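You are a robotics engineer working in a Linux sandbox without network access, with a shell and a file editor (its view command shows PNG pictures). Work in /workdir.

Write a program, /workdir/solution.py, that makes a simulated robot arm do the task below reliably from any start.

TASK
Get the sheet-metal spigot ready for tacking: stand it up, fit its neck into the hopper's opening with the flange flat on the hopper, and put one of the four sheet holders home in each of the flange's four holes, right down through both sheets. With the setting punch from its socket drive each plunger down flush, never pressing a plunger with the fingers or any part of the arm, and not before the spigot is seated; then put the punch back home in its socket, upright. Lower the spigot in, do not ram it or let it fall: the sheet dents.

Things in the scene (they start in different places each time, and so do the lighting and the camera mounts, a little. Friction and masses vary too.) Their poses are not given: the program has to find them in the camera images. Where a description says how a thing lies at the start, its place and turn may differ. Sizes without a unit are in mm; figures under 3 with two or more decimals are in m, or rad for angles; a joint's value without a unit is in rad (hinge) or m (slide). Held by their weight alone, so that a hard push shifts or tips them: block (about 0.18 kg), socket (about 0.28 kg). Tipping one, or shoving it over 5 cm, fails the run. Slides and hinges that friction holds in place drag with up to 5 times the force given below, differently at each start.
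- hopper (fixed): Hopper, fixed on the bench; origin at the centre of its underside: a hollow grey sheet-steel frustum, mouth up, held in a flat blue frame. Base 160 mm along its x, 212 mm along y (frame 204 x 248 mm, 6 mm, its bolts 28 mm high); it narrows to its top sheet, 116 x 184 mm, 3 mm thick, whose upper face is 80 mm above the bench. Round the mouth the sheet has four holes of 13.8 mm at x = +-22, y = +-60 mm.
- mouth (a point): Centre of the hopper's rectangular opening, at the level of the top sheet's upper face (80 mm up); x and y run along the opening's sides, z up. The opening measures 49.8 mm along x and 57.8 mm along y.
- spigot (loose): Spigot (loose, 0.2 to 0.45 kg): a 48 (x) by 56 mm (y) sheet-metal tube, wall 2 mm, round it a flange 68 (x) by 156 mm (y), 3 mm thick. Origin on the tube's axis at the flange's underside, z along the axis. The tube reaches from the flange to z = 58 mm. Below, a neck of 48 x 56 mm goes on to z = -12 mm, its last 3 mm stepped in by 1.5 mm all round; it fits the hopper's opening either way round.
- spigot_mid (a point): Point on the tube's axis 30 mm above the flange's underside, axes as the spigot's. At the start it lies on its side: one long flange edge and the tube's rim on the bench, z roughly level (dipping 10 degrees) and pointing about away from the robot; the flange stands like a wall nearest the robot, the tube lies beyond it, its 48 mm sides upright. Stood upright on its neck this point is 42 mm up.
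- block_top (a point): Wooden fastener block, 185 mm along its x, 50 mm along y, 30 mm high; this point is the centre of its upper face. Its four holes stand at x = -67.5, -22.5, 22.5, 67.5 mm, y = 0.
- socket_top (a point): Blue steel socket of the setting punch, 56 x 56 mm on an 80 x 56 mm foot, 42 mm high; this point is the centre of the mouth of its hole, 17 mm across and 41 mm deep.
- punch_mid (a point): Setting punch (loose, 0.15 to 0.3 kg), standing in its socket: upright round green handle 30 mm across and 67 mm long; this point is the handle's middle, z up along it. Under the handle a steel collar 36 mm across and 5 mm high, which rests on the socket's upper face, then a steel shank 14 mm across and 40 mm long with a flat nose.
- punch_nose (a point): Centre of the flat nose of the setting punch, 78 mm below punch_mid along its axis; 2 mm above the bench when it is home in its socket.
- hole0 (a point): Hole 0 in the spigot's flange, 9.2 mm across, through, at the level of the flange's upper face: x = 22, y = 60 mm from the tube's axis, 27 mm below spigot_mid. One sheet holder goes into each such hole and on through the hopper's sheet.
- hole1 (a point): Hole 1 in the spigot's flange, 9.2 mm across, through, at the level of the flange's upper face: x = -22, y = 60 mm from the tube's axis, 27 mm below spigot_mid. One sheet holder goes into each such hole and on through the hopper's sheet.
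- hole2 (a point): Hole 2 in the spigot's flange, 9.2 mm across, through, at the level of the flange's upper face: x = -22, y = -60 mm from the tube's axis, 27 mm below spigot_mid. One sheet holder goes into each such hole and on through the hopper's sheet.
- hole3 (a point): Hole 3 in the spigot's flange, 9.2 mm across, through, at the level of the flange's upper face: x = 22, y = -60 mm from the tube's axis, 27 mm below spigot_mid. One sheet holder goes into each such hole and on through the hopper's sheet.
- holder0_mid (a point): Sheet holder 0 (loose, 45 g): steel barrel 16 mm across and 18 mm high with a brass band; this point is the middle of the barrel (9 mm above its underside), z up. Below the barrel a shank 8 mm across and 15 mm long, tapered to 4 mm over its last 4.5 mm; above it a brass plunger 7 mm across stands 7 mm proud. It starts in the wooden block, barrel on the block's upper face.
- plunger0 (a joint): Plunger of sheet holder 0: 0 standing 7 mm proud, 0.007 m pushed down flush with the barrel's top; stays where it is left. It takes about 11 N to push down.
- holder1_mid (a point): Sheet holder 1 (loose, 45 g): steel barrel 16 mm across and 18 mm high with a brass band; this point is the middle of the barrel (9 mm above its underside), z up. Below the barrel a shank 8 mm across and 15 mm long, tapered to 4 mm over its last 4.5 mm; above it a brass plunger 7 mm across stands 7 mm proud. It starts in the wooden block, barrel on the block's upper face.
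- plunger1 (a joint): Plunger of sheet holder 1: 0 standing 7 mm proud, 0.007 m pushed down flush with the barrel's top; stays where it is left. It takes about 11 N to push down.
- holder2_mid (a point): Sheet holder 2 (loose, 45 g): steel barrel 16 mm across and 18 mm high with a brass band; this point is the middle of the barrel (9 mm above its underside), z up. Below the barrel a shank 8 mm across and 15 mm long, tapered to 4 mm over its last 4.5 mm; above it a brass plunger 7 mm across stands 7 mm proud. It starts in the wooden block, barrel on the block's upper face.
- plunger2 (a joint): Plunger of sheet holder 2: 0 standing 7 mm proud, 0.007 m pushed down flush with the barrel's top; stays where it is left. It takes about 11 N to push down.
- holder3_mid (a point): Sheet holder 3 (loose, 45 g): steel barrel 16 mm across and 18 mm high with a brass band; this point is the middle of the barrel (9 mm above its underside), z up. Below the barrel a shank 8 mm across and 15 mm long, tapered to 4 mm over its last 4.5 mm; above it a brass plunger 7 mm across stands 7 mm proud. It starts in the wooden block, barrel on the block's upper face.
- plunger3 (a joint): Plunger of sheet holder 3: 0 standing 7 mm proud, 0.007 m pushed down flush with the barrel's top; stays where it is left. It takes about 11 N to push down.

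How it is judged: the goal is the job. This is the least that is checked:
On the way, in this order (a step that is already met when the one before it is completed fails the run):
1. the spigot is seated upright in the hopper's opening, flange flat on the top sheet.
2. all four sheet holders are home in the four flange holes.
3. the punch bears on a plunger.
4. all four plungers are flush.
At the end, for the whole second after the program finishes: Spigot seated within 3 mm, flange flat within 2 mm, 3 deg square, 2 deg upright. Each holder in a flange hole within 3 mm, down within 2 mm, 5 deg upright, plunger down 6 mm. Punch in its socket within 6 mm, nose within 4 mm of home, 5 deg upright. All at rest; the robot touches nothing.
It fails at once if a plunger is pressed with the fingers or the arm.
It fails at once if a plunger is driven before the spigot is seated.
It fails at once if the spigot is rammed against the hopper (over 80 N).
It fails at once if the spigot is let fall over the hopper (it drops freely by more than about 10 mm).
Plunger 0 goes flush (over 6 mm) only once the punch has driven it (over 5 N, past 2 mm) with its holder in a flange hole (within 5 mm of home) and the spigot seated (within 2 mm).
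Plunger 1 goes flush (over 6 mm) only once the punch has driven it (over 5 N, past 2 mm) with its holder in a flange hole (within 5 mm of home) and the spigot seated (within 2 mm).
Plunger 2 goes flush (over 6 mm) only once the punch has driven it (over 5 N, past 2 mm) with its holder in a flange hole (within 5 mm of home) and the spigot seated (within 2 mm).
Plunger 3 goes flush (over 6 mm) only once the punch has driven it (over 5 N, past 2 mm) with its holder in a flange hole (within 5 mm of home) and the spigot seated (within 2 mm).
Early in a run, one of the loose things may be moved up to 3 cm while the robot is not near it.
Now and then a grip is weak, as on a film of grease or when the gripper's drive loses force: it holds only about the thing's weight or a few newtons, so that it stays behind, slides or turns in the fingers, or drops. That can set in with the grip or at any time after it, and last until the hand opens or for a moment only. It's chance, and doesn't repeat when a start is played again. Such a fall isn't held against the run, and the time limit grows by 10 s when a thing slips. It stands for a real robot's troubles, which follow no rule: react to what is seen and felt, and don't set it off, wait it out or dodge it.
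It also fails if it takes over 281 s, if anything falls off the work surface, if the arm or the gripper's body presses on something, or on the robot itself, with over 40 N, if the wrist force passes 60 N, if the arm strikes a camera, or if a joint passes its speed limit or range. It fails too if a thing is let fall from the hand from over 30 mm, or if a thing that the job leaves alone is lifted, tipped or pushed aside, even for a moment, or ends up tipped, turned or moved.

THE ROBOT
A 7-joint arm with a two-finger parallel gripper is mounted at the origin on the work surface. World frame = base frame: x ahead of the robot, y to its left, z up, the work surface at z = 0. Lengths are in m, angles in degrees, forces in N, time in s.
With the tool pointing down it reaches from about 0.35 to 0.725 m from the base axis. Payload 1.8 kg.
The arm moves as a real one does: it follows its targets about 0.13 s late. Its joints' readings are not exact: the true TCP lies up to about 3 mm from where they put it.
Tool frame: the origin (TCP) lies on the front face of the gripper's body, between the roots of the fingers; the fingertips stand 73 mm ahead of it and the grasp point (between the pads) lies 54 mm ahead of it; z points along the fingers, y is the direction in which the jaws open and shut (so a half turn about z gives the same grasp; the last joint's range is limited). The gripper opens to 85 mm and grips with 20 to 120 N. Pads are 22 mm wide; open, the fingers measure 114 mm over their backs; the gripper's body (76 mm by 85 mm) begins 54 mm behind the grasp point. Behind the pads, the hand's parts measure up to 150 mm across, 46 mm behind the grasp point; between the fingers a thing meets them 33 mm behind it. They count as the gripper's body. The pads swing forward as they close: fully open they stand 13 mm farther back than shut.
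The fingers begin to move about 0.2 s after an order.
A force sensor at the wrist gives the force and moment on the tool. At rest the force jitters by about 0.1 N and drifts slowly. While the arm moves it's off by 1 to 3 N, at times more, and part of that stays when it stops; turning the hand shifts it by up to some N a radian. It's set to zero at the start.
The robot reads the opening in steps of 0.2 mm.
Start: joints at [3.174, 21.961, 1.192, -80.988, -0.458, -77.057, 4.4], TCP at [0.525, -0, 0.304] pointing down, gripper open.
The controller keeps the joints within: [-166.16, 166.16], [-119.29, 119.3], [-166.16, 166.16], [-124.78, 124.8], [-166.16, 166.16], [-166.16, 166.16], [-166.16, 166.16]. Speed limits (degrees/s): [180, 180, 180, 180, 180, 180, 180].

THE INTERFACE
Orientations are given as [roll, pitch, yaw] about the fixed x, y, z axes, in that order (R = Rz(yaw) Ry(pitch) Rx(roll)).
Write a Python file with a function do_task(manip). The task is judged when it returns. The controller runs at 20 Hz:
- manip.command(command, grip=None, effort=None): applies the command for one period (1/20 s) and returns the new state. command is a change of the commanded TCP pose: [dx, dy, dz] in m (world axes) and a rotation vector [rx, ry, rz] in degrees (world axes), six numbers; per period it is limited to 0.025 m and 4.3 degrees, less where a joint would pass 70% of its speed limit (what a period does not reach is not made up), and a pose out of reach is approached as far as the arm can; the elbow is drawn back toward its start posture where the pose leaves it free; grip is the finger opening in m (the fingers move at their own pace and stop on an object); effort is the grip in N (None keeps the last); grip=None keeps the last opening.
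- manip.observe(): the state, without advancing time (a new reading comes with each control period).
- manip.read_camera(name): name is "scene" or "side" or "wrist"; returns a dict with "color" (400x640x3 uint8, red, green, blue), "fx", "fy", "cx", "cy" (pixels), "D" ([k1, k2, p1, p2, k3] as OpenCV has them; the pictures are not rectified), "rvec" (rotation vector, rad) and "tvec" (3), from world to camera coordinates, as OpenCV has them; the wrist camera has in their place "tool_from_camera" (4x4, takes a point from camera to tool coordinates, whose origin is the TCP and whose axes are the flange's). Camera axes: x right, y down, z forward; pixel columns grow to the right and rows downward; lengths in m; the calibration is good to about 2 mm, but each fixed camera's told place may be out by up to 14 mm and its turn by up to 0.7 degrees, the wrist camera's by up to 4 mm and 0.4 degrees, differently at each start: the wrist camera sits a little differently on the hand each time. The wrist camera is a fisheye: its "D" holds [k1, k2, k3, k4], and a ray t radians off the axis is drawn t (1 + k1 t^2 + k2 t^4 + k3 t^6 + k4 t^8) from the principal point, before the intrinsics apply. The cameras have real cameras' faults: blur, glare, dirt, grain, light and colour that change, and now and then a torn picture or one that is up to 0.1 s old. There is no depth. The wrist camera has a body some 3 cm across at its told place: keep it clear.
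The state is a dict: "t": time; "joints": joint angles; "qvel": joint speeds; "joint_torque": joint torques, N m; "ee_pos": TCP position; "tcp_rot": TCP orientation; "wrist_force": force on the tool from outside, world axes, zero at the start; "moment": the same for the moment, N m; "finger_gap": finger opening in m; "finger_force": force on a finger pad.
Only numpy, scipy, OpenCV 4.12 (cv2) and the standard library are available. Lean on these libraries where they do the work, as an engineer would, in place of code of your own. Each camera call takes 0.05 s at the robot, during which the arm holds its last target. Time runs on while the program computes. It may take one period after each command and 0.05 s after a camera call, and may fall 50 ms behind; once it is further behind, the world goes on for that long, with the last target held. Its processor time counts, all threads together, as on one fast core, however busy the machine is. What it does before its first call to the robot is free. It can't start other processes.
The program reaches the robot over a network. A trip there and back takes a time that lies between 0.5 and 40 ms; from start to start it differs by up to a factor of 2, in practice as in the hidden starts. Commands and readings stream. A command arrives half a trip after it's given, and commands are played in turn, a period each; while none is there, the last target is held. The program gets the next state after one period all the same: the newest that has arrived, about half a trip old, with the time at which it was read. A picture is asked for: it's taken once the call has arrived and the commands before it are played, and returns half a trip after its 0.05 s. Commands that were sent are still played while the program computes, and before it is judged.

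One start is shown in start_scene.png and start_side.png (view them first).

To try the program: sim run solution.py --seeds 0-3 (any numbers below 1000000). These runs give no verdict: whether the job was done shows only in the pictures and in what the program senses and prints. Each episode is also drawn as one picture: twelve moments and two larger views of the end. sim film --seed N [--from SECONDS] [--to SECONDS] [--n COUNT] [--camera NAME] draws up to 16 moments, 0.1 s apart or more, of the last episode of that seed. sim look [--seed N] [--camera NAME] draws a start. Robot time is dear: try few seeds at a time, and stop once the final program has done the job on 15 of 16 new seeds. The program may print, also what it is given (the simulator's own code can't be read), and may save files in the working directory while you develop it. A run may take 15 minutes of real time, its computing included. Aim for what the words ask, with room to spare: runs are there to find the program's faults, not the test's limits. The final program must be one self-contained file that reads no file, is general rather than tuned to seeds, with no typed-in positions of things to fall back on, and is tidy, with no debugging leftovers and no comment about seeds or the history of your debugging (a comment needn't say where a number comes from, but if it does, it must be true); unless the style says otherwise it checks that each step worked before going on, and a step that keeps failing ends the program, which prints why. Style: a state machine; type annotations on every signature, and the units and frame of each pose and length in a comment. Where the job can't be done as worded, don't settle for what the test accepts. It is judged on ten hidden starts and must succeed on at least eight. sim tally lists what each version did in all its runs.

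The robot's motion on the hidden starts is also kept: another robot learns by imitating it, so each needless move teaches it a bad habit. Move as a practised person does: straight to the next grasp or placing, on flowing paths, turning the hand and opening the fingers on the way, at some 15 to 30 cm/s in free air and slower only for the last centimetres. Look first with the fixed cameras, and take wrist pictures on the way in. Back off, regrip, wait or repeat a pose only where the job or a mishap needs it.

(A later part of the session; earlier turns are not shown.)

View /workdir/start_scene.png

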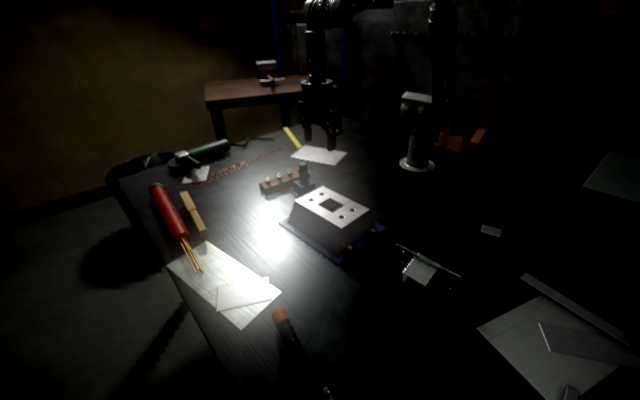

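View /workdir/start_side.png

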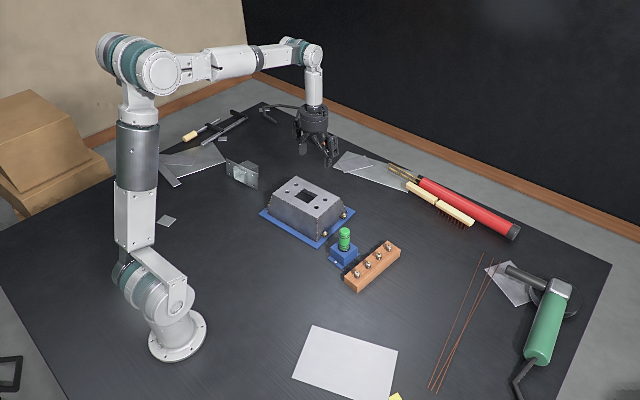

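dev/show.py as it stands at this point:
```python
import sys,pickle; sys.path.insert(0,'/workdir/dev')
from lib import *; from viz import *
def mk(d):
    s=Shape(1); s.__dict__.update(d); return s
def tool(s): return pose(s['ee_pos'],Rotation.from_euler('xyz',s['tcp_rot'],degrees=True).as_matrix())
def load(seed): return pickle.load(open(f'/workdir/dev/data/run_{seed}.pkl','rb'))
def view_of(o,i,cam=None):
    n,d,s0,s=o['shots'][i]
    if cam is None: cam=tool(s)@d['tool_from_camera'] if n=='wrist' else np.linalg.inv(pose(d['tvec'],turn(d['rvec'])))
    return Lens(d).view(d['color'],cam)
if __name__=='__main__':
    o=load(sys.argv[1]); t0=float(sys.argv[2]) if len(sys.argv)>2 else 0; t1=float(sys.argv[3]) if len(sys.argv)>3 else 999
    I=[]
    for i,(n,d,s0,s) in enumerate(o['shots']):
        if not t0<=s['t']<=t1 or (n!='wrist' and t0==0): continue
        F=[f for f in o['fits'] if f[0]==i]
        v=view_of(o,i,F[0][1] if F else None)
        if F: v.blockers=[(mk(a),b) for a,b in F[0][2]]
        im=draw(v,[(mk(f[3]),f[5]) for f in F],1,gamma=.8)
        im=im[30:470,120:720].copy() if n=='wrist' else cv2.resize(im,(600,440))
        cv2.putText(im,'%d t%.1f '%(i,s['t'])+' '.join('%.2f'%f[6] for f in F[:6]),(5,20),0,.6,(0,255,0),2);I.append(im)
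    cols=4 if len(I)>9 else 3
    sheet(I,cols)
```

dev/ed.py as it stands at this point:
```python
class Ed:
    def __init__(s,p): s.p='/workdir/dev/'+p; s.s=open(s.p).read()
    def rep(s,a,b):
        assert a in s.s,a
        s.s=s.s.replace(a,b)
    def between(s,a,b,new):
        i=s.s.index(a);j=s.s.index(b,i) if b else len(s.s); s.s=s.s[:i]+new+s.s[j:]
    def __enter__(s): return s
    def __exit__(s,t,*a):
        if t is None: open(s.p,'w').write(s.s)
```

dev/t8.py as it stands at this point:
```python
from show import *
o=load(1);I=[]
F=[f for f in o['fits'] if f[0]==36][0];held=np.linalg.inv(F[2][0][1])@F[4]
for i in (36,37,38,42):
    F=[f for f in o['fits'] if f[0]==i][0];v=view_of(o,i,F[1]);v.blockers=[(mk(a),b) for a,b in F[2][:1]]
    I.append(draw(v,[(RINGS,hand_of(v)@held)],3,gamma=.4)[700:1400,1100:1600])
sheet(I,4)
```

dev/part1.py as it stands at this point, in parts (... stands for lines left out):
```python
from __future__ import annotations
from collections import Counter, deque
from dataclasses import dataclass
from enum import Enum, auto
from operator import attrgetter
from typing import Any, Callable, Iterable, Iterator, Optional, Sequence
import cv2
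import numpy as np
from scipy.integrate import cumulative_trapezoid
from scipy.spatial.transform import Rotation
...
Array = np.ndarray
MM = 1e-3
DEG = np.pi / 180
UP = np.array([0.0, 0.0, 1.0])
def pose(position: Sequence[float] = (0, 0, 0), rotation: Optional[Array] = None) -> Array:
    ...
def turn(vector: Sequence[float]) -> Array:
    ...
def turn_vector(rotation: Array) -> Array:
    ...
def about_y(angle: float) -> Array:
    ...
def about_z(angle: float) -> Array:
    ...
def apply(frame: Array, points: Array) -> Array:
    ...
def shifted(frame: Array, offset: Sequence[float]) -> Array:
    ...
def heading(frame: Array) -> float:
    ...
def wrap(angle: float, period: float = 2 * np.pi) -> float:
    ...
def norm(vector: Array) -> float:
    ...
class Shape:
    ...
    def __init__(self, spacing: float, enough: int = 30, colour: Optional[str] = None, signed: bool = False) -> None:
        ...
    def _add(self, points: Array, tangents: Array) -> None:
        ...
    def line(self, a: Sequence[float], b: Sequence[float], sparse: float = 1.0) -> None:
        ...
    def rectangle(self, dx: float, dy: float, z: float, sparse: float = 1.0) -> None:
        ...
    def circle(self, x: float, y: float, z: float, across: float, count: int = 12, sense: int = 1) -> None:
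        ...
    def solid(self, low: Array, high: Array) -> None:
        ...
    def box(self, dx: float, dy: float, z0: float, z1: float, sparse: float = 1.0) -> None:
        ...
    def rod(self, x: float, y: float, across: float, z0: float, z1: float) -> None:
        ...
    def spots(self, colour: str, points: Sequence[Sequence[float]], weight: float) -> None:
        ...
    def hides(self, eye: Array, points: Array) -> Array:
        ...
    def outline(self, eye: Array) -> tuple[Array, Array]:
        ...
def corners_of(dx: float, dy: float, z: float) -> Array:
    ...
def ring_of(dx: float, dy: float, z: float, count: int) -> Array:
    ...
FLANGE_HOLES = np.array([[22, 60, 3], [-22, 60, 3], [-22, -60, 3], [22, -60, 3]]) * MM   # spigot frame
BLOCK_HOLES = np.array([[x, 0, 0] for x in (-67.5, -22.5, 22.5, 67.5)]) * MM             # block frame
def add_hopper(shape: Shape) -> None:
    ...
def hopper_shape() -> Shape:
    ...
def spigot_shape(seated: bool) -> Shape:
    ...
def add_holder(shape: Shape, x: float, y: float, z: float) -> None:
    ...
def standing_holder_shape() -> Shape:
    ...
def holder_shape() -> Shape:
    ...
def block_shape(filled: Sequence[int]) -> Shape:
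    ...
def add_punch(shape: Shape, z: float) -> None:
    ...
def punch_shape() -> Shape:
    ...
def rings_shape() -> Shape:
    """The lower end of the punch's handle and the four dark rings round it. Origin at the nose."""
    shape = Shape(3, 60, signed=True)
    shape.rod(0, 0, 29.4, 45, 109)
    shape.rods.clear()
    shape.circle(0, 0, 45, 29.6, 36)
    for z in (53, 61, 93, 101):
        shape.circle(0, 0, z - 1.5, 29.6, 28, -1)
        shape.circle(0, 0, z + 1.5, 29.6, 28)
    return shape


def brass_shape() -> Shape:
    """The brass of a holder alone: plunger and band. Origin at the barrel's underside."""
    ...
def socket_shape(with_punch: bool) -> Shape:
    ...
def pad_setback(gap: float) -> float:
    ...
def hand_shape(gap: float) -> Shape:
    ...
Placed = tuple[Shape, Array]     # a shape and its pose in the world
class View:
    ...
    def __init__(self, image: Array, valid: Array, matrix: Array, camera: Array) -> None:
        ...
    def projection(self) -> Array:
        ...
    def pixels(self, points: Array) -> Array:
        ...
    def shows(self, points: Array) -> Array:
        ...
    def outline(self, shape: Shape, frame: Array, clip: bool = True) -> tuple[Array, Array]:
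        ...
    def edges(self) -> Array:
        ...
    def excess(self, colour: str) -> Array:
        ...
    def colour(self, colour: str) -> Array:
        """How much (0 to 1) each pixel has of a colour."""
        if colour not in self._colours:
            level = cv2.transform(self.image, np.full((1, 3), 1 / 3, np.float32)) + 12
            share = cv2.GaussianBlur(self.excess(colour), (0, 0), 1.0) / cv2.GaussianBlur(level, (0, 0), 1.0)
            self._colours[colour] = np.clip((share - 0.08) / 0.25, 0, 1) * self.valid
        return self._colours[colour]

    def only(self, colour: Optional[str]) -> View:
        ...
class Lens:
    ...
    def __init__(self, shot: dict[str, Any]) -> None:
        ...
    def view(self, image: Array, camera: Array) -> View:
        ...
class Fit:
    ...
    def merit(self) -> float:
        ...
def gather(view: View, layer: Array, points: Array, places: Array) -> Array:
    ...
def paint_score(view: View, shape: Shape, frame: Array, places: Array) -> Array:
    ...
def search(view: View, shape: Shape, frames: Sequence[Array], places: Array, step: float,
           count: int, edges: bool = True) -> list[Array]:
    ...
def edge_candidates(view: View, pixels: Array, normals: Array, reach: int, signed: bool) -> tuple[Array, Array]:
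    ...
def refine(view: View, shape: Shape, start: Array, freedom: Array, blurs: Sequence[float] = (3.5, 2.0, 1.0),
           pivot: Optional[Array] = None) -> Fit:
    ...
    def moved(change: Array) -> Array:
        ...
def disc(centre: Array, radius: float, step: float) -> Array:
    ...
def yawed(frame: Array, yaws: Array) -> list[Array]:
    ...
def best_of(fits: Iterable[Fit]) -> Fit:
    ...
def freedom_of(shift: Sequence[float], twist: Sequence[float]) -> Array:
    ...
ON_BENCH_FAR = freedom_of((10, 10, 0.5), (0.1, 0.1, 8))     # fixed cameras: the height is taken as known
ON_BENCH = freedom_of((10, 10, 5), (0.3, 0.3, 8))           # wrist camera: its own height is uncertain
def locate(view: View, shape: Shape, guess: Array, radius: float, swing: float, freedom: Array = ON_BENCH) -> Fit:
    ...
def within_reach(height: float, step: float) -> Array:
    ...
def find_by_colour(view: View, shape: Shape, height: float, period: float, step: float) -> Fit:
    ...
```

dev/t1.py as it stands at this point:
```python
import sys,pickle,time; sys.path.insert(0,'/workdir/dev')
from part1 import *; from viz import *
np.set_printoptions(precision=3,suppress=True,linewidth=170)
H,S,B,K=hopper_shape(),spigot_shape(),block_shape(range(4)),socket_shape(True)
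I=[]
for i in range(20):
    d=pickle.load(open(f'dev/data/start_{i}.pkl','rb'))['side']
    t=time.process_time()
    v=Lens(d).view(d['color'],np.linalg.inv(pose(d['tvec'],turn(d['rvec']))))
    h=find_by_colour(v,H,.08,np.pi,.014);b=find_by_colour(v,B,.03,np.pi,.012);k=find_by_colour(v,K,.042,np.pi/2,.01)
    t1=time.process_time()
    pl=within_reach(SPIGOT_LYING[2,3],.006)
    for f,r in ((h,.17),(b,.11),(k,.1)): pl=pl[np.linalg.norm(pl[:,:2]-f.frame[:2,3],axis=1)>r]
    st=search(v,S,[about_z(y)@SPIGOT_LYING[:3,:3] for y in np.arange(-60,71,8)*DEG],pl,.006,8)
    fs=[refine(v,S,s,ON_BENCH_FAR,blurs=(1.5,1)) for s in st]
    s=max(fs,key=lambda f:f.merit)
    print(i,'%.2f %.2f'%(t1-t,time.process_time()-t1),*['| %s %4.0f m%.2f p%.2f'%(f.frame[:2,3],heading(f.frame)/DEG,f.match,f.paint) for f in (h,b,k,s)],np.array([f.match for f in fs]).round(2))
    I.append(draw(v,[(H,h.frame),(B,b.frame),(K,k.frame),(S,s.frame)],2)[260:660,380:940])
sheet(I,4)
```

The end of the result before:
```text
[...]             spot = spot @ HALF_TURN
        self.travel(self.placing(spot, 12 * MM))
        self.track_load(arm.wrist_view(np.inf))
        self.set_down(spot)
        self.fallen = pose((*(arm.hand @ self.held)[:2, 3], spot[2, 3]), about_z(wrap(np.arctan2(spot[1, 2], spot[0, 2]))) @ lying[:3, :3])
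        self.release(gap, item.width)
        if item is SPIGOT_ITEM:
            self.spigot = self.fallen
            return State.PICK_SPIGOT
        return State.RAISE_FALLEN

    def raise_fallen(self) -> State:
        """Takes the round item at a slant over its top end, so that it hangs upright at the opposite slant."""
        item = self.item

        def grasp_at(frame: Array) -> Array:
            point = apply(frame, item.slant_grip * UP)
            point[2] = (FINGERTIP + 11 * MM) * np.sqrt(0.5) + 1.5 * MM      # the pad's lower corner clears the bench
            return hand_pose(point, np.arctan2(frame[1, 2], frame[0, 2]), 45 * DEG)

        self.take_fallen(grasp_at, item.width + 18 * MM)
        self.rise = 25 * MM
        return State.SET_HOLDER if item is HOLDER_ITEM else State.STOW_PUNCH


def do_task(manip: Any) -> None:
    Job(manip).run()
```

```bash
cd /workdir/dev && cat part1.py part2.py part3.py > lib.py && cat t7.py && cat viz.py && python3 - <<'E'
from show import *
I=[]
for sd,ids in ((1,(36,37)),(9,None),(2,None)):
    o=load(sd)
    c=[i for i,s in enumerate(o['shots']) if s[0]=='wrist' and abs(s[3]['finger_gap']-0.028)<0.0015]
    print(sd,c)
    for i in c[:2]:
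        v=view_of(o,i); im=(np.clip(v.image/255,0,1)**.7*255).astype(np.uint8)[:,:,::-1]
        I.append(cv2.resize(im[100:420,250:620],None,fx=1.6,fy=1.6))
sheet(I,3)
E
```

View /workdir/m.png

```text
from show import *
import lib
np.set_printoptions(suppress=True,precision=1,linewidth=170)
def getview(o,i):
    F=[f for f in o['fits'] if f[0]==i]
    if not F: return None,None
    v=view_of(o,i,F[0][1]);v.blockers=[(mk(a),b) for a,b in F[0][2][:1]];return v,F
for sd,ids in ((9,range(33,39)),(2,range(33,37)),(1,(36,37,38,39,40,41,42))):
    o=load(sd);ref=None
    for i in ids:
        v,F=getview(o,i)
        if v is None: continue
        hand=hand_of(v)
        if ref is None:
            held=np.linalg.inv(hand)@F[0][4];f=refine(v,RINGS,hand@held,freedom_of((4,4,.1),(.3,.3,.3)),(6,3.5,2,1));show('%d taken'%sd,f,hand@held);ref=np.linalg.inv(hand)@f.frame
        f=refine(v,RINGS,hand@ref,PUNCH_ITEM.slack,pivot=hand);show('  %d'%i,f,hand@ref)
for sd in (0,1,2,9):
    o=load(sd)
    for f in o['fits']:
        if len(f[3]['points'])==len(SPIGOT.points) and abs(f[4][2,3]-.08)<1e-6 and len(f[2])==2 and len(f[2][1][0]['points'])<200:
            v=view_of(o,f[0],f[1]);v.blockers=[(mk(a),b) for a,b in f[2]]
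            a=locate(v,ASSEMBLY,f[4],.007,0);b=refine(v,SPIGOT,a.frame,freedom_of((0.7, 0.7, 0.3), (0.1, 0.1, 0.2)), (2, 1))
            show('%d %d both'%(sd,f[0]),a,f[5]);show('        alone',b,a.frame)
import numpy as np,cv2
def draw(view,items,scale=2,crop=None,gamma=0.7):
    im=np.clip(view.image[...,::-1],0,255)
    im=(255*(im/max(im.max(),1))**gamma).astype(np.uint8)
    im=cv2.resize(im,None,fx=scale,fy=scale,interpolation=cv2.INTER_CUBIC)
    allp=[]
    for k,(sh,fr) in enumerate(items):
        p,n=view.outline(sh,fr)
        uv=(view.pixels(p@fr[:3,:3].T+fr[:3,3])+.5)*scale-.5; allp.append(uv)
        for u in uv: cv2.circle(im,(int(u[0]*8),int(u[1]*8)),8,[(0,0,255),(0,255,255),(255,0,255),(0,255,0)][k%4],-1,cv2.LINE_AA,3)
    if crop is not None:
        a=np.vstack(allp); c=(a.min(0)+a.max(0))/2 if len(a) else np.array(im.shape[1::-1])/2
        im=cv2.getRectSubPix(im,crop,(float(round(c[0]))+.5,float(round(c[1]))+.5))
    return im
def sheet(I,cols,path='/workdir/m.png'):
    I=list(I)
    while len(I)%cols: I.append(np.zeros_like(I[0]))
    cv2.imwrite(path,np.vstack([np.hstack(I[i:i+cols]) for i in range(0,len(I),cols)]))
1 [33, 36, 37, 38, 39, 40, 41, 42, 43, 46, 47, 48]
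9 [33, 34, 35, 36, 37, 38]
2 [33, 34, 35, 36, 37, 38, 39, 40, 41, 42, 43, 44, 45, 46, 47, 48, 49, 50, 51, 52, 53, 54, 55, 56, 57, 58, 59, 60, 61, 62, 63, 64, 65, 66, 67, 68, 69, 70, 71, 72, 73, 74, 75, 76, 77, 78, 79, 80, 81, 82]
```

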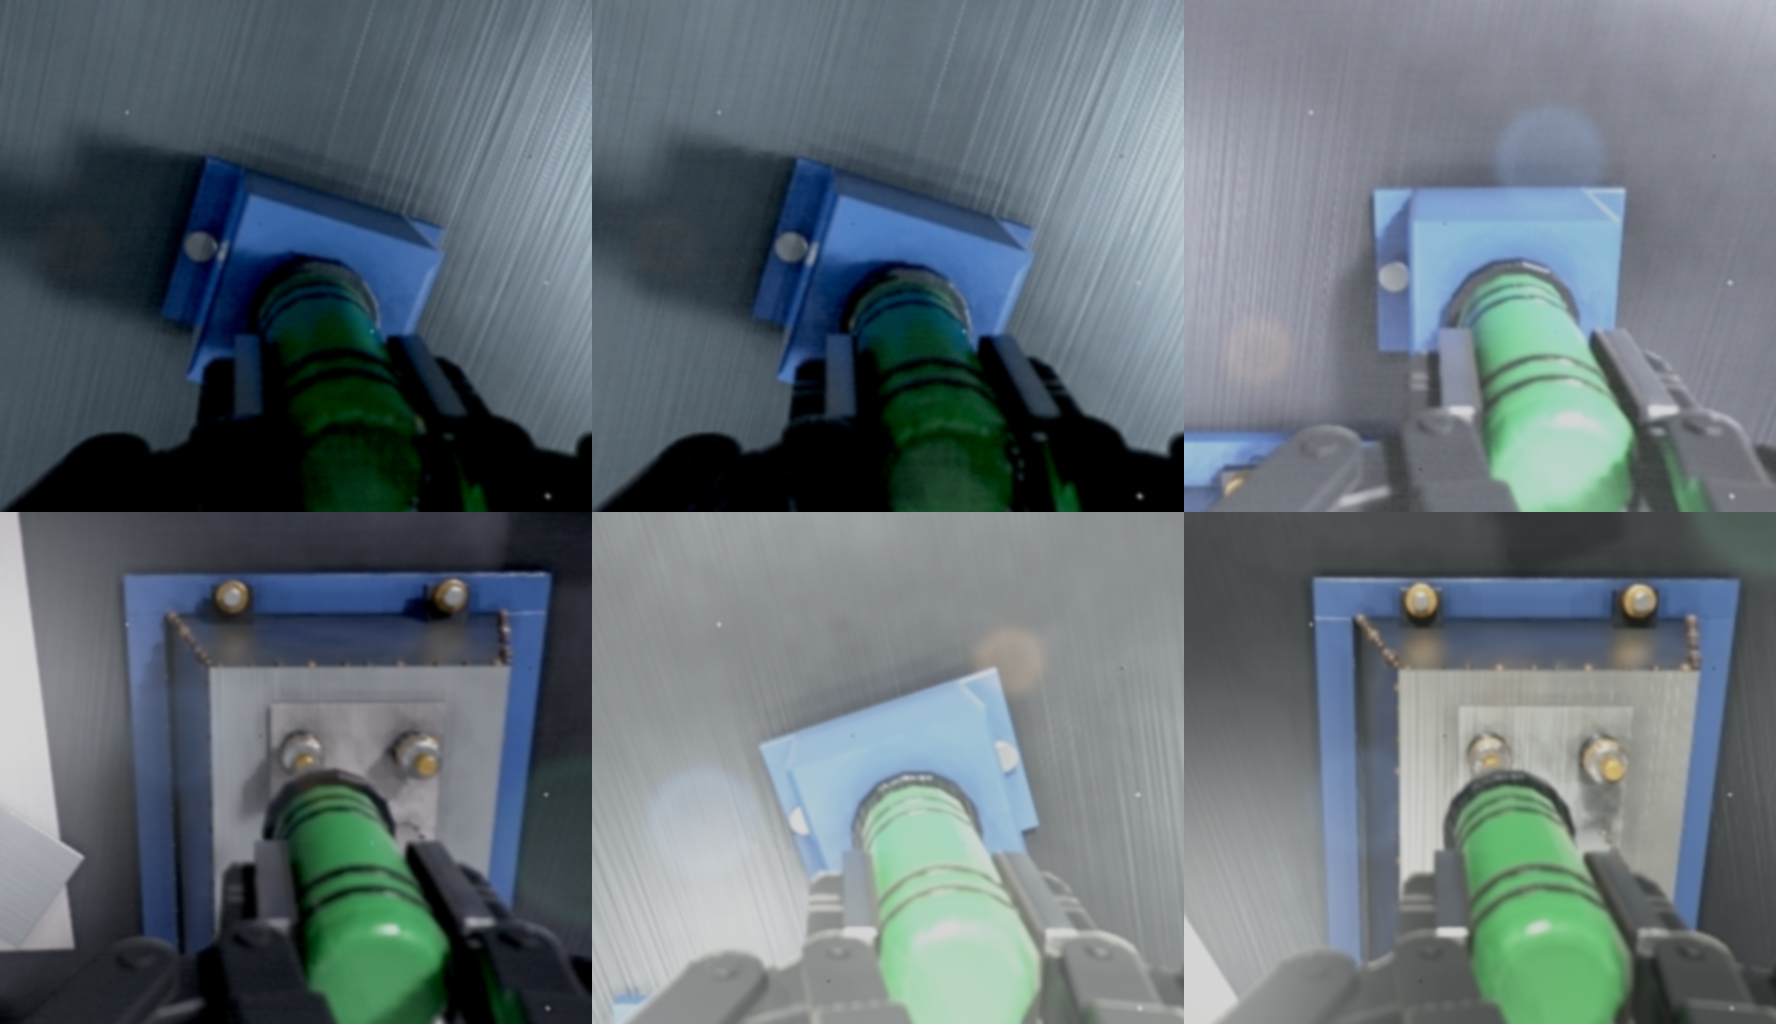

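```bash
cd /workdir/dev && python3 - <<'E'
from ed import Ed
with Ed('part1.py') as e:
    e.rep('''        shape.circle(0, 0, z + 1.5, 29.6, 28)
    return shape
''','''        shape.circle(0, 0, z + 1.5, 29.6, 28)
    facing = [(14.8 * np.cos(angle), 14.8 * np.sin(angle)) for angle in np.arange(-30, 51, 8) * DEG]
    shape.spots("groove", [(x, y, z) for x, y in facing for z in (53, 61, 93, 101)], 2.0)
    shape.spots("groove", [(x, y, z) for x, y in facing for z in (57, 66, 88, 97)], -2.0)
    return shape
''')
    e.rep('''"""The lower end of the punch's handle and the four dark rings round it. Origin at the nose."""''','''"""The lower end of the punch's handle and the four dark rings round it, seen along -x. Origin at the nose."""''')
    e.rep('''        """How much (0 to 1) each pixel has of a colour."""
        if colour not in self._colours:
''','''        """How much (0 to 1) each pixel has of a colour; "groove" stands for thin dark lines across the picture."""
        if colour == "groove" and colour not in self._colours:
            light = cv2.transform(self.image, np.full((1, 3), 1 / 3, np.float32))
            depth = cv2.morphologyEx(light, cv2.MORPH_BLACKHAT, np.ones((11, 1), np.uint8))
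            self._colours[colour] = depth / (cv2.dilate(depth, np.ones((15, 1), np.uint8)) + 0.06 * light + 2)
        if colour not in self._colours:
''')
E
cat part1.py part2.py part3.py > lib.py
cat > t8.py <<'E'
from show import *
np.set_printoptions(suppress=True,precision=1,linewidth=170)
def getview(o,i):
    F=[f for f in o['fits'] if f[0]==i]
    if not F: return None,None
    v=view_of(o,i,F[0][1]);v.blockers=[(mk(a),b) for a,b in F[0][2][:1]];return v,F
import time
for sd,ids in ((9,range(33,39)),(2,range(33,39)),(1,(33,36,37,38,39,40,41,42,43,46,47,48))):
    o=load(sd);ref=None
    for i in ids:
        v,F=getview(o,i)
        if v is None: continue
        hand=hand_of(v)
        if ref is None or (sd==1 and i in(36,46)):
            held=np.linalg.inv(hand)@F[0][4];e=hand@held
            st=search(v,RINGS,[pose(rotation=e[:3,:3])],disc(e[:3,3],7*MM,.5*MM),.5*MM,1,False)[0]
            f=refine(v,RINGS,st,freedom_of((1,2,.1),(.3,.3,.3)),(1.5,1));show('%d taken'%sd,f,e);print('    st',(st-e)[:3,3]/MM);ref=np.linalg.inv(hand)@f.frame
        e=hand@ref;t=time.time()
        frames=[pose(rotation=turn(hand[:3,1]*p))@shifted(e,-hand[:3,3]) for p in np.arange(-30,30.1,1)*DEG]
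        places=np.array([hand[:3,3]-z*UP for z in np.arange(-14,32,.5)*MM])
        st=search(v,RINGS,frames,places,.5*MM,1,False)[0]
        f=refine(v,RINGS,st,freedom_of((.15,.3,1),(.1,1,.1)),(1.5,1),pivot=hand)
        h=np.linalg.inv(hand)
        print(sd,i,'start',np.round((apply(h@st,[0,0,.086])-apply(h@e,[0,0,.086]))/MM,1),turn_vector((h@st)[:3,:3]@ref[:3,:3].T)/DEG,'fit',np.round((apply(h@f.frame,[0,0,.086])-apply(h@e,[0,0,.086]))/MM,1),turn_vector((h@f.frame)[:3,:3]@ref[:3,:3].T)/DEG,'m%.2f p%.2f'%(f.match,f.paint),'%.3f'%(time.time()-t))
E
python3 t8.py
```

```text
    9 taken [-0.9  2.2  0. ] [ 0.1 -0.1  0. ] m0.54 n96 p-0.68
    st [0. 1. 0.]
9 33 start [0.  0.  3.5] [ 0.  1. -0.] fit [ 0.2 -0.1  6.2] [ 0.   1.7 -0. ] m0.49 p-0.69 0.011
9 34 start [0.  0.  3.5] [0. 1. 0.] fit [ 0.2 -0.1  6.6] [ 0.   1.5 -0. ] m0.48 p-0.97 0.013
9 35 start [ 0.  -0.   3.5] [ 0.  1. -0.] fit [0.2 0.  6.5] [ 0.   1.5 -0. ] m0.48 p-0.97 0.012
9 36 start [0. 0. 3.] [0. 1. 0.] fit [-0.2  0.   0.2] [-0. -0.  0.] m0.58 p-0.71 0.013
9 37 start [ 0. -0.  3.] [ 0.  1. -0.] fit [-0.2 -0.   0.3] [-0.   0.1  0. ] m0.56 p-0.74 0.012
9 38 start [0.  0.  3.5] [0. 1. 0.] fit [ 0.2 -0.1  6.4] [ 0.   1.6 -0. ] m0.50 p-0.90 0.013
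    2 taken [ 0.1 -1.8  0. ] [-0.3  0.  -0. ] m0.55 n103 p-0.65
    st [0.5 0.  0. ]
2 33 start [ 0.  -0.  -3.5] [-0. -1.  0.] fit [-0.1  0.1 -5.7] [-0.  -1.7 -0. ] m0.48 p-0.07 0.011
2 34 start [ 0. -0. -3.] [-0. -1. -0.] fit [ 0.1  0.1 -2.7] [-0.  -4.1 -0. ] m0.47 p-0.24 0.013
2 35 start [ 0.2  0.  -3.5] [-0. -1. -0.] fit [ 0.3  0.2 -3.4] [-0.  -3.8 -0. ] m0.47 p-0.12 0.012
2 36 start [ 1.  -0.  -5.4] [-0. -1.  0.] fit [ 1.2  0.2 -5.6] [-0.  -4.3 -0. ] m0.50 p-0.16 0.013
2 37 start [ 1.1 -0.  -5.9] [ 0. -1. -0.] fit [ 1.   0.1 -8.1] [-0.  -2.3 -0. ] m0.45 p-0.01 0.012
2 38 start [ 1.  -0.  -5.9] [-0. -1. -0.] fit [ 1.   0.  -8.2] [-0.  -2.2 -0. ] m0.46 p-0.07 0.012
    1 taken [-0.7  1.2  0. ] [-0.3 -0.1  0. ] m0.55 n96 p-0.95
    st [0. 0. 0.]
1 33 start [-0. -0.  4.] [ 0.  1. -0.] fit [-0.2  0.1  0.8] [-0.   0.5  0. ] m0.55 p-0.96 0.011
    1 taken [ 0.3  0.4 -0. ] [ 0.1  0.1 -0. ] m0.48 n103 p-0.95
    st [-0.5  1.5  0. ]
1 36 start [ 0.   0.  -3.5] [0. 0. 0.] fit [ 0.2 -0.1 -0.6] [ 0.  -0.3  0. ] m0.46 p-0.91 0.011
1 37 start [0. 0. 0.] [-0. -0. -0.] fit [ 0.  -0.3 -0.7] [ 0.   3.6 -0. ] m0.40 p-0.51 0.013
1 38 start [0. 0. 0.] [-0. -0. -0.] fit [ 0.  -0.3 -0.3] [0.  3.3 0. ] m0.37 p-0.41 0.013
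1 39 start [ 0.  -0.  -0.5] [0. 0. 0.] fit [-0.1  0.1 -3.4] [-0.  -0.5 -0. ] m0.52 p-0.92 0.013
1 40 start [ 0.  -0.  -0.5] [ 0. -0.  0.] fit [-0.1  0.1 -3.5] [-0.  -0.5 -0. ] m0.52 p-0.95 0.014
1 41 start [0. 0. 0.] [-0.  0. -0.] fit [ 0.  -0.3 -0.1] [0.  3.2 0. ] m0.33 p-0.26 0.012
1 42 start [ 0.  -0.  -0.5] [-0. -0.  0.] fit [-0.2  0.  -3.6] [-0.  -0.4 -0. ] m0.46 p-0.76 0.013
1 43 start [ 0.  -0.  -0.5] [-0.  0.  0.] fit [-0.  -0.3 -0.9] [0.  2.9 0. ] m0.35 p-0.26 0.012
    1 taken [-0.3 -0.   0. ] [-0.2 -0.2  0. ] m0.59 n99 p-0.92
    st [ 0.5 -1.   0. ]
1 46 start [-0.  -0.   3.5] [ 0.  1. -0.] fit [-0.2  0.1  0.6] [0.  0.4 0. ] m0.58 p-0.93 0.011
1 47 start [-0.1  0.   4.5] [-0. -0.  0.] fit [-0.3  0.2  5.6] [-0.  -2.9 -0. ] m0.48 p-0.42 0.013
1 48 start [-0.1 -0.   4. ] [-0. -0.  0.] fit [-0.2  0.1  1.1] [-0.  0.  0.] m0.60 p-0.84 0.013
```

```bash
cd /workdir/dev && cat > t9.py <<'E'
from show import *
I=[]
for sd,i in ((9,33),(2,33),(1,33),(1,36),(1,46)):
    o=load(sd);F=[f for f in o['fits'] if f[0]==i];v=view_of(o,i,F[0][1]);e=F[0][4]
    A,Z=np.meshgrid(np.arange(-60,80,.6)*DEG,np.arange(40,115,.1))
    P=np.stack([14.8*np.cos(A),14.8*np.sin(A),Z],-1)*MM
    uv=v.pixels(apply(e,P)).astype(np.float32)
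    im=cv2.remap(v.image,uv,None,cv2.INTER_LINEAR); im=(255*(im/im.max())**.7).astype(np.uint8)[...,::-1].copy()
    for z in range(40,115,5): cv2.putText(im,'-%d'%z,(0,(z-40)*10+4),0,.4,(0,0,255))
    I.append(im); print(e[:3,3],(np.linalg.inv(F[0][2][0][1])@e).round(3))
sheet(I,5)
E
python3 t9.py
```

View /workdir/m.png

```text
[ 0.54413232 -0.15820675  0.00200336] [[ 1.    -0.    -0.    -0.   ]
 [-0.    -1.    -0.    -0.   ]
 [ 0.    -0.    -1.     0.087]
 [ 0.     0.     0.     1.   ]]
[ 0.56379878 -0.23126917  0.002     ] [[ 1.     0.     0.006 -0.002]
 [-0.    -1.    -0.    -0.   ]
 [ 0.006 -0.    -1.     0.087]
 [ 0.     0.     0.     1.   ]]
[ 0.59863885 -0.33061662  0.00200009] [[ 1.     0.     0.008 -0.001]
 [-0.    -1.    -0.     0.   ]
 [ 0.008  0.    -1.     0.086]
 [ 0.     0.     0.     1.   ]]
[ 0.59815332 -0.33066138  0.00200005] [[ 1.    -0.     0.008 -0.001]
 [-0.    -1.     0.     0.   ]
 [ 0.008  0.    -1.     0.087]
 [ 0.     0.     0.     1.   ]]
[ 0.59577399 -0.32691428  0.00200019] [[ 1.    -0.     0.007 -0.001]
 [-0.    -1.    -0.    -0.   ]
 [ 0.007  0.    -1.     0.087]
 [ 0.     0.     0.     1.   ]]
```

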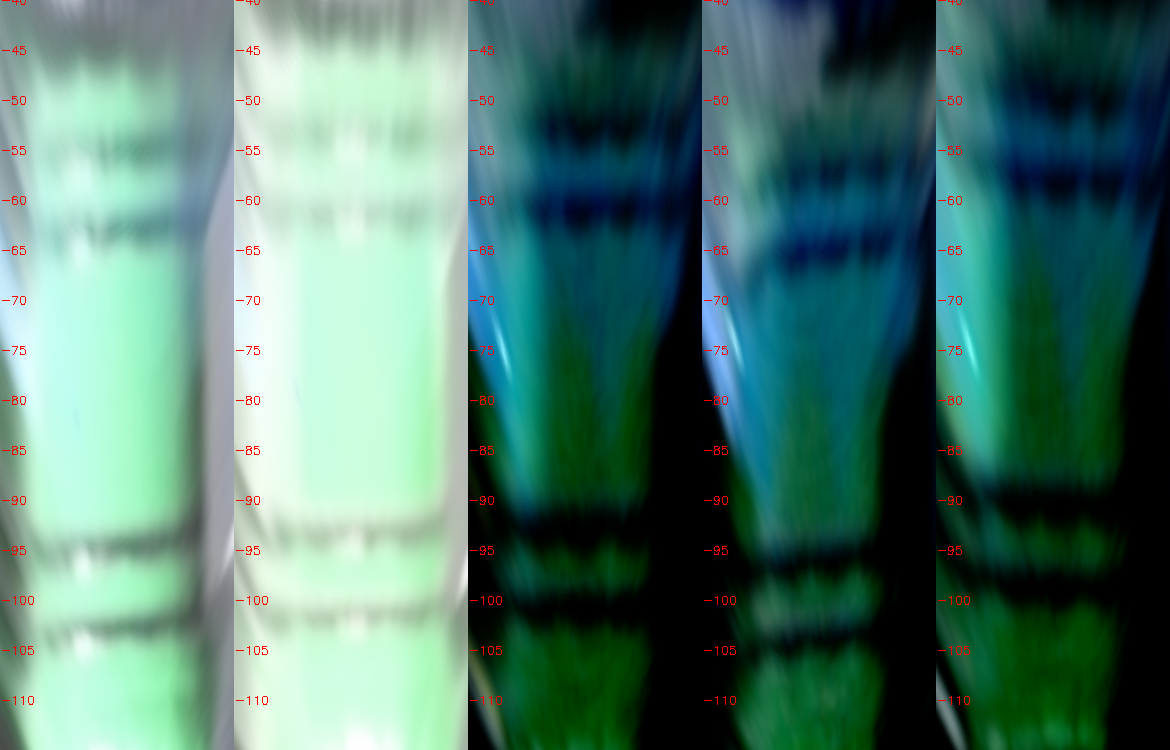

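```bash
cd /workdir/dev && python3 - <<'E'
from ed import Ed
with Ed('part1.py') as e:
    e.rep('''    shape.circle(0, 0, 45, 29.6, 36)
    for z in (53, 61, 93, 101):
        shape.circle(0, 0, z - 1.5, 29.6, 28, -1)
        shape.circle(0, 0, z + 1.5, 29.6, 28)''','''    shape.circle(0, 0, 45, 29.6, 36, -1)
    for z in (53, 61, 93, 101):
        shape.circle(0, 0, z - 1.5, 29.6, 28)
        shape.circle(0, 0, z + 1.5, 29.6, 28, -1)''')
E
cat part1.py part2.py part3.py > lib.py; python3 t8.py
```

```text
    9 taken [-0.2  0.7  0. ] [-0.1  0.  -0. ] m0.79 n97 p1.50
    st [0. 1. 0.]
9 33 start [0. 0. 0.] [0. 0. 0.] fit [ 0.  0. -0.] [-0.   0.1  0. ] m0.79 p1.51 0.011
9 34 start [0.  0.  0.5] [-0. -0.  0.] fit [-0.  -0.1  0.2] [0.  0.2 0. ] m0.78 p1.61 0.012
9 35 start [0. 0. 0.] [-0.  0. -0.] fit [-0. -0.  0.] [-0.   0.1  0. ] m0.77 p1.61 0.012
9 36 start [0. 0. 0.] [0. 0. 0.] fit [-0.  -0.  -0.1] [0.  0.2 0. ] m0.77 p1.54 0.013
9 37 start [0. 0. 0.] [0. 0. 0.] fit [-0.  -0.1 -0. ] [0.  0.2 0. ] m0.78 p1.59 0.013
9 38 start [0. 0. 0.] [-0. -0. -0.] fit [ 0.  -0.   0.1] [-0.   0.2  0. ] m0.79 p1.61 0.013
    2 taken [-0.1 -0.1  0. ] [-0.2  0.1 -0. ] m0.81 n95 p1.16
    st [0.5 0.  0. ]
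2 33 start [0. 0. 0.] [-0. -0.  0.] fit [ 0.  0. -0.] [-0.   0.2 -0. ] m0.81 p1.16 0.011
2 34 start [0. 0. 0.] [0. 0. 0.] fit [ 0. -0.  0.] [-0.   0.2  0. ] m0.82 p1.57 0.012
2 35 start [0. 0. 0.] [0. 0. 0.] fit [0. 0. 0.] [-0.   0.3 -0. ] m0.79 p1.29 0.013
2 36 start [ 0.1 -0.  -0.5] [-0. -0.  0.] fit [ 0.1 -0.1 -0.4] [-0.   0.1  0. ] m0.83 p1.49 0.013
2 37 start [ 0.2 -0.  -1. ] [ 0. -0. -0.] fit [ 0.2 -0.1 -0.6] [-0.   0.1  0. ] m0.80 p1.27 0.012
2 38 start [ 0.2 -0.  -1. ] [-0.  0.  0.] fit [ 0.2 -0.1 -0.7] [-0.   0.1  0. ] m0.80 p1.29 0.013
    1 taken [ 0.  -0.1  0. ] [-0.1  0.   0. ] m0.57 n99 p1.28
    st [0. 0. 0.]
1 33 start [0. 0. 0.] [-0.  0. -0.] fit [-0. -0. -0.] [-0.   0.1 -0. ] m0.57 p1.29 0.011
    1 taken [-0.4  1.5  0. ] [-0.1  0.   0. ] m0.68 n96 p1.45
    st [-0.5  1.5  0. ]
1 36 start [0. 0. 0.] [0. 0. 0.] fit [-0. -0.  0.] [-0.   0.1 -0. ] m0.67 p1.46 0.011
1 37 start [-0.1  0.   3.5] [-0. -0. -0.] fit [-0.   0.1  3.7] [ 0.   0.3 -0. ] m0.64 p1.41 0.012
1 38 start [-0.2  0.1  4. ] [ 0.  0. -0.] fit [-0.2  0.1  4. ] [ 0.   0.3 -0. ] m0.69 p1.51 0.012
1 39 start [-0.1  0.   3.5] [0. 0. 0.] fit [-0.1  0.1  3.7] [ 0.   0.2 -0. ] m0.64 p1.38 0.013
1 40 start [-0.1  0.   4. ] [ 0. -0. -0.] fit [-0.1  0.1  3.8] [ 0.   0.2 -0. ] m0.64 p1.38 0.013
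1 41 start [-0.1  0.   4. ] [-0.  0. -0.] fit [-0.1  0.1  3.9] [ 0.   0.3 -0. ] m0.55 p1.13 0.013
1 42 start [-0.1  0.   3.5] [-0.  0.  0.] fit [-0.   0.1  3.2] [ 0.   0.5 -0. ] m0.49 p1.00 0.013
1 43 start [-0.1  0.   3.5] [-0.  0.  0.] fit [-0.1  0.1  3.4] [ 0. -0. -0.] m0.63 p1.40 0.013
    1 taken [ 0.4 -1.2  0. ] [-0.1 -0.   0. ] m0.61 n101 p1.32
    st [ 0.5 -1.   0. ]
1 46 start [0. 0. 0.] [-0.  0. -0.] fit [ 0.  0. -0.] [0.  0.1 0. ] m0.61 p1.31 0.011
1 47 start [0. 0. 0.] [-0. -0.  0.] fit [0.  0.1 0.3] [0.  0.2 0. ] m0.74 p1.53 0.012
1 48 start [0. 0. 0.] [ 0. -0.  0.] fit [0.  0.1 0.3] [0.  0.2 0. ] m0.73 p1.54 0.013
```

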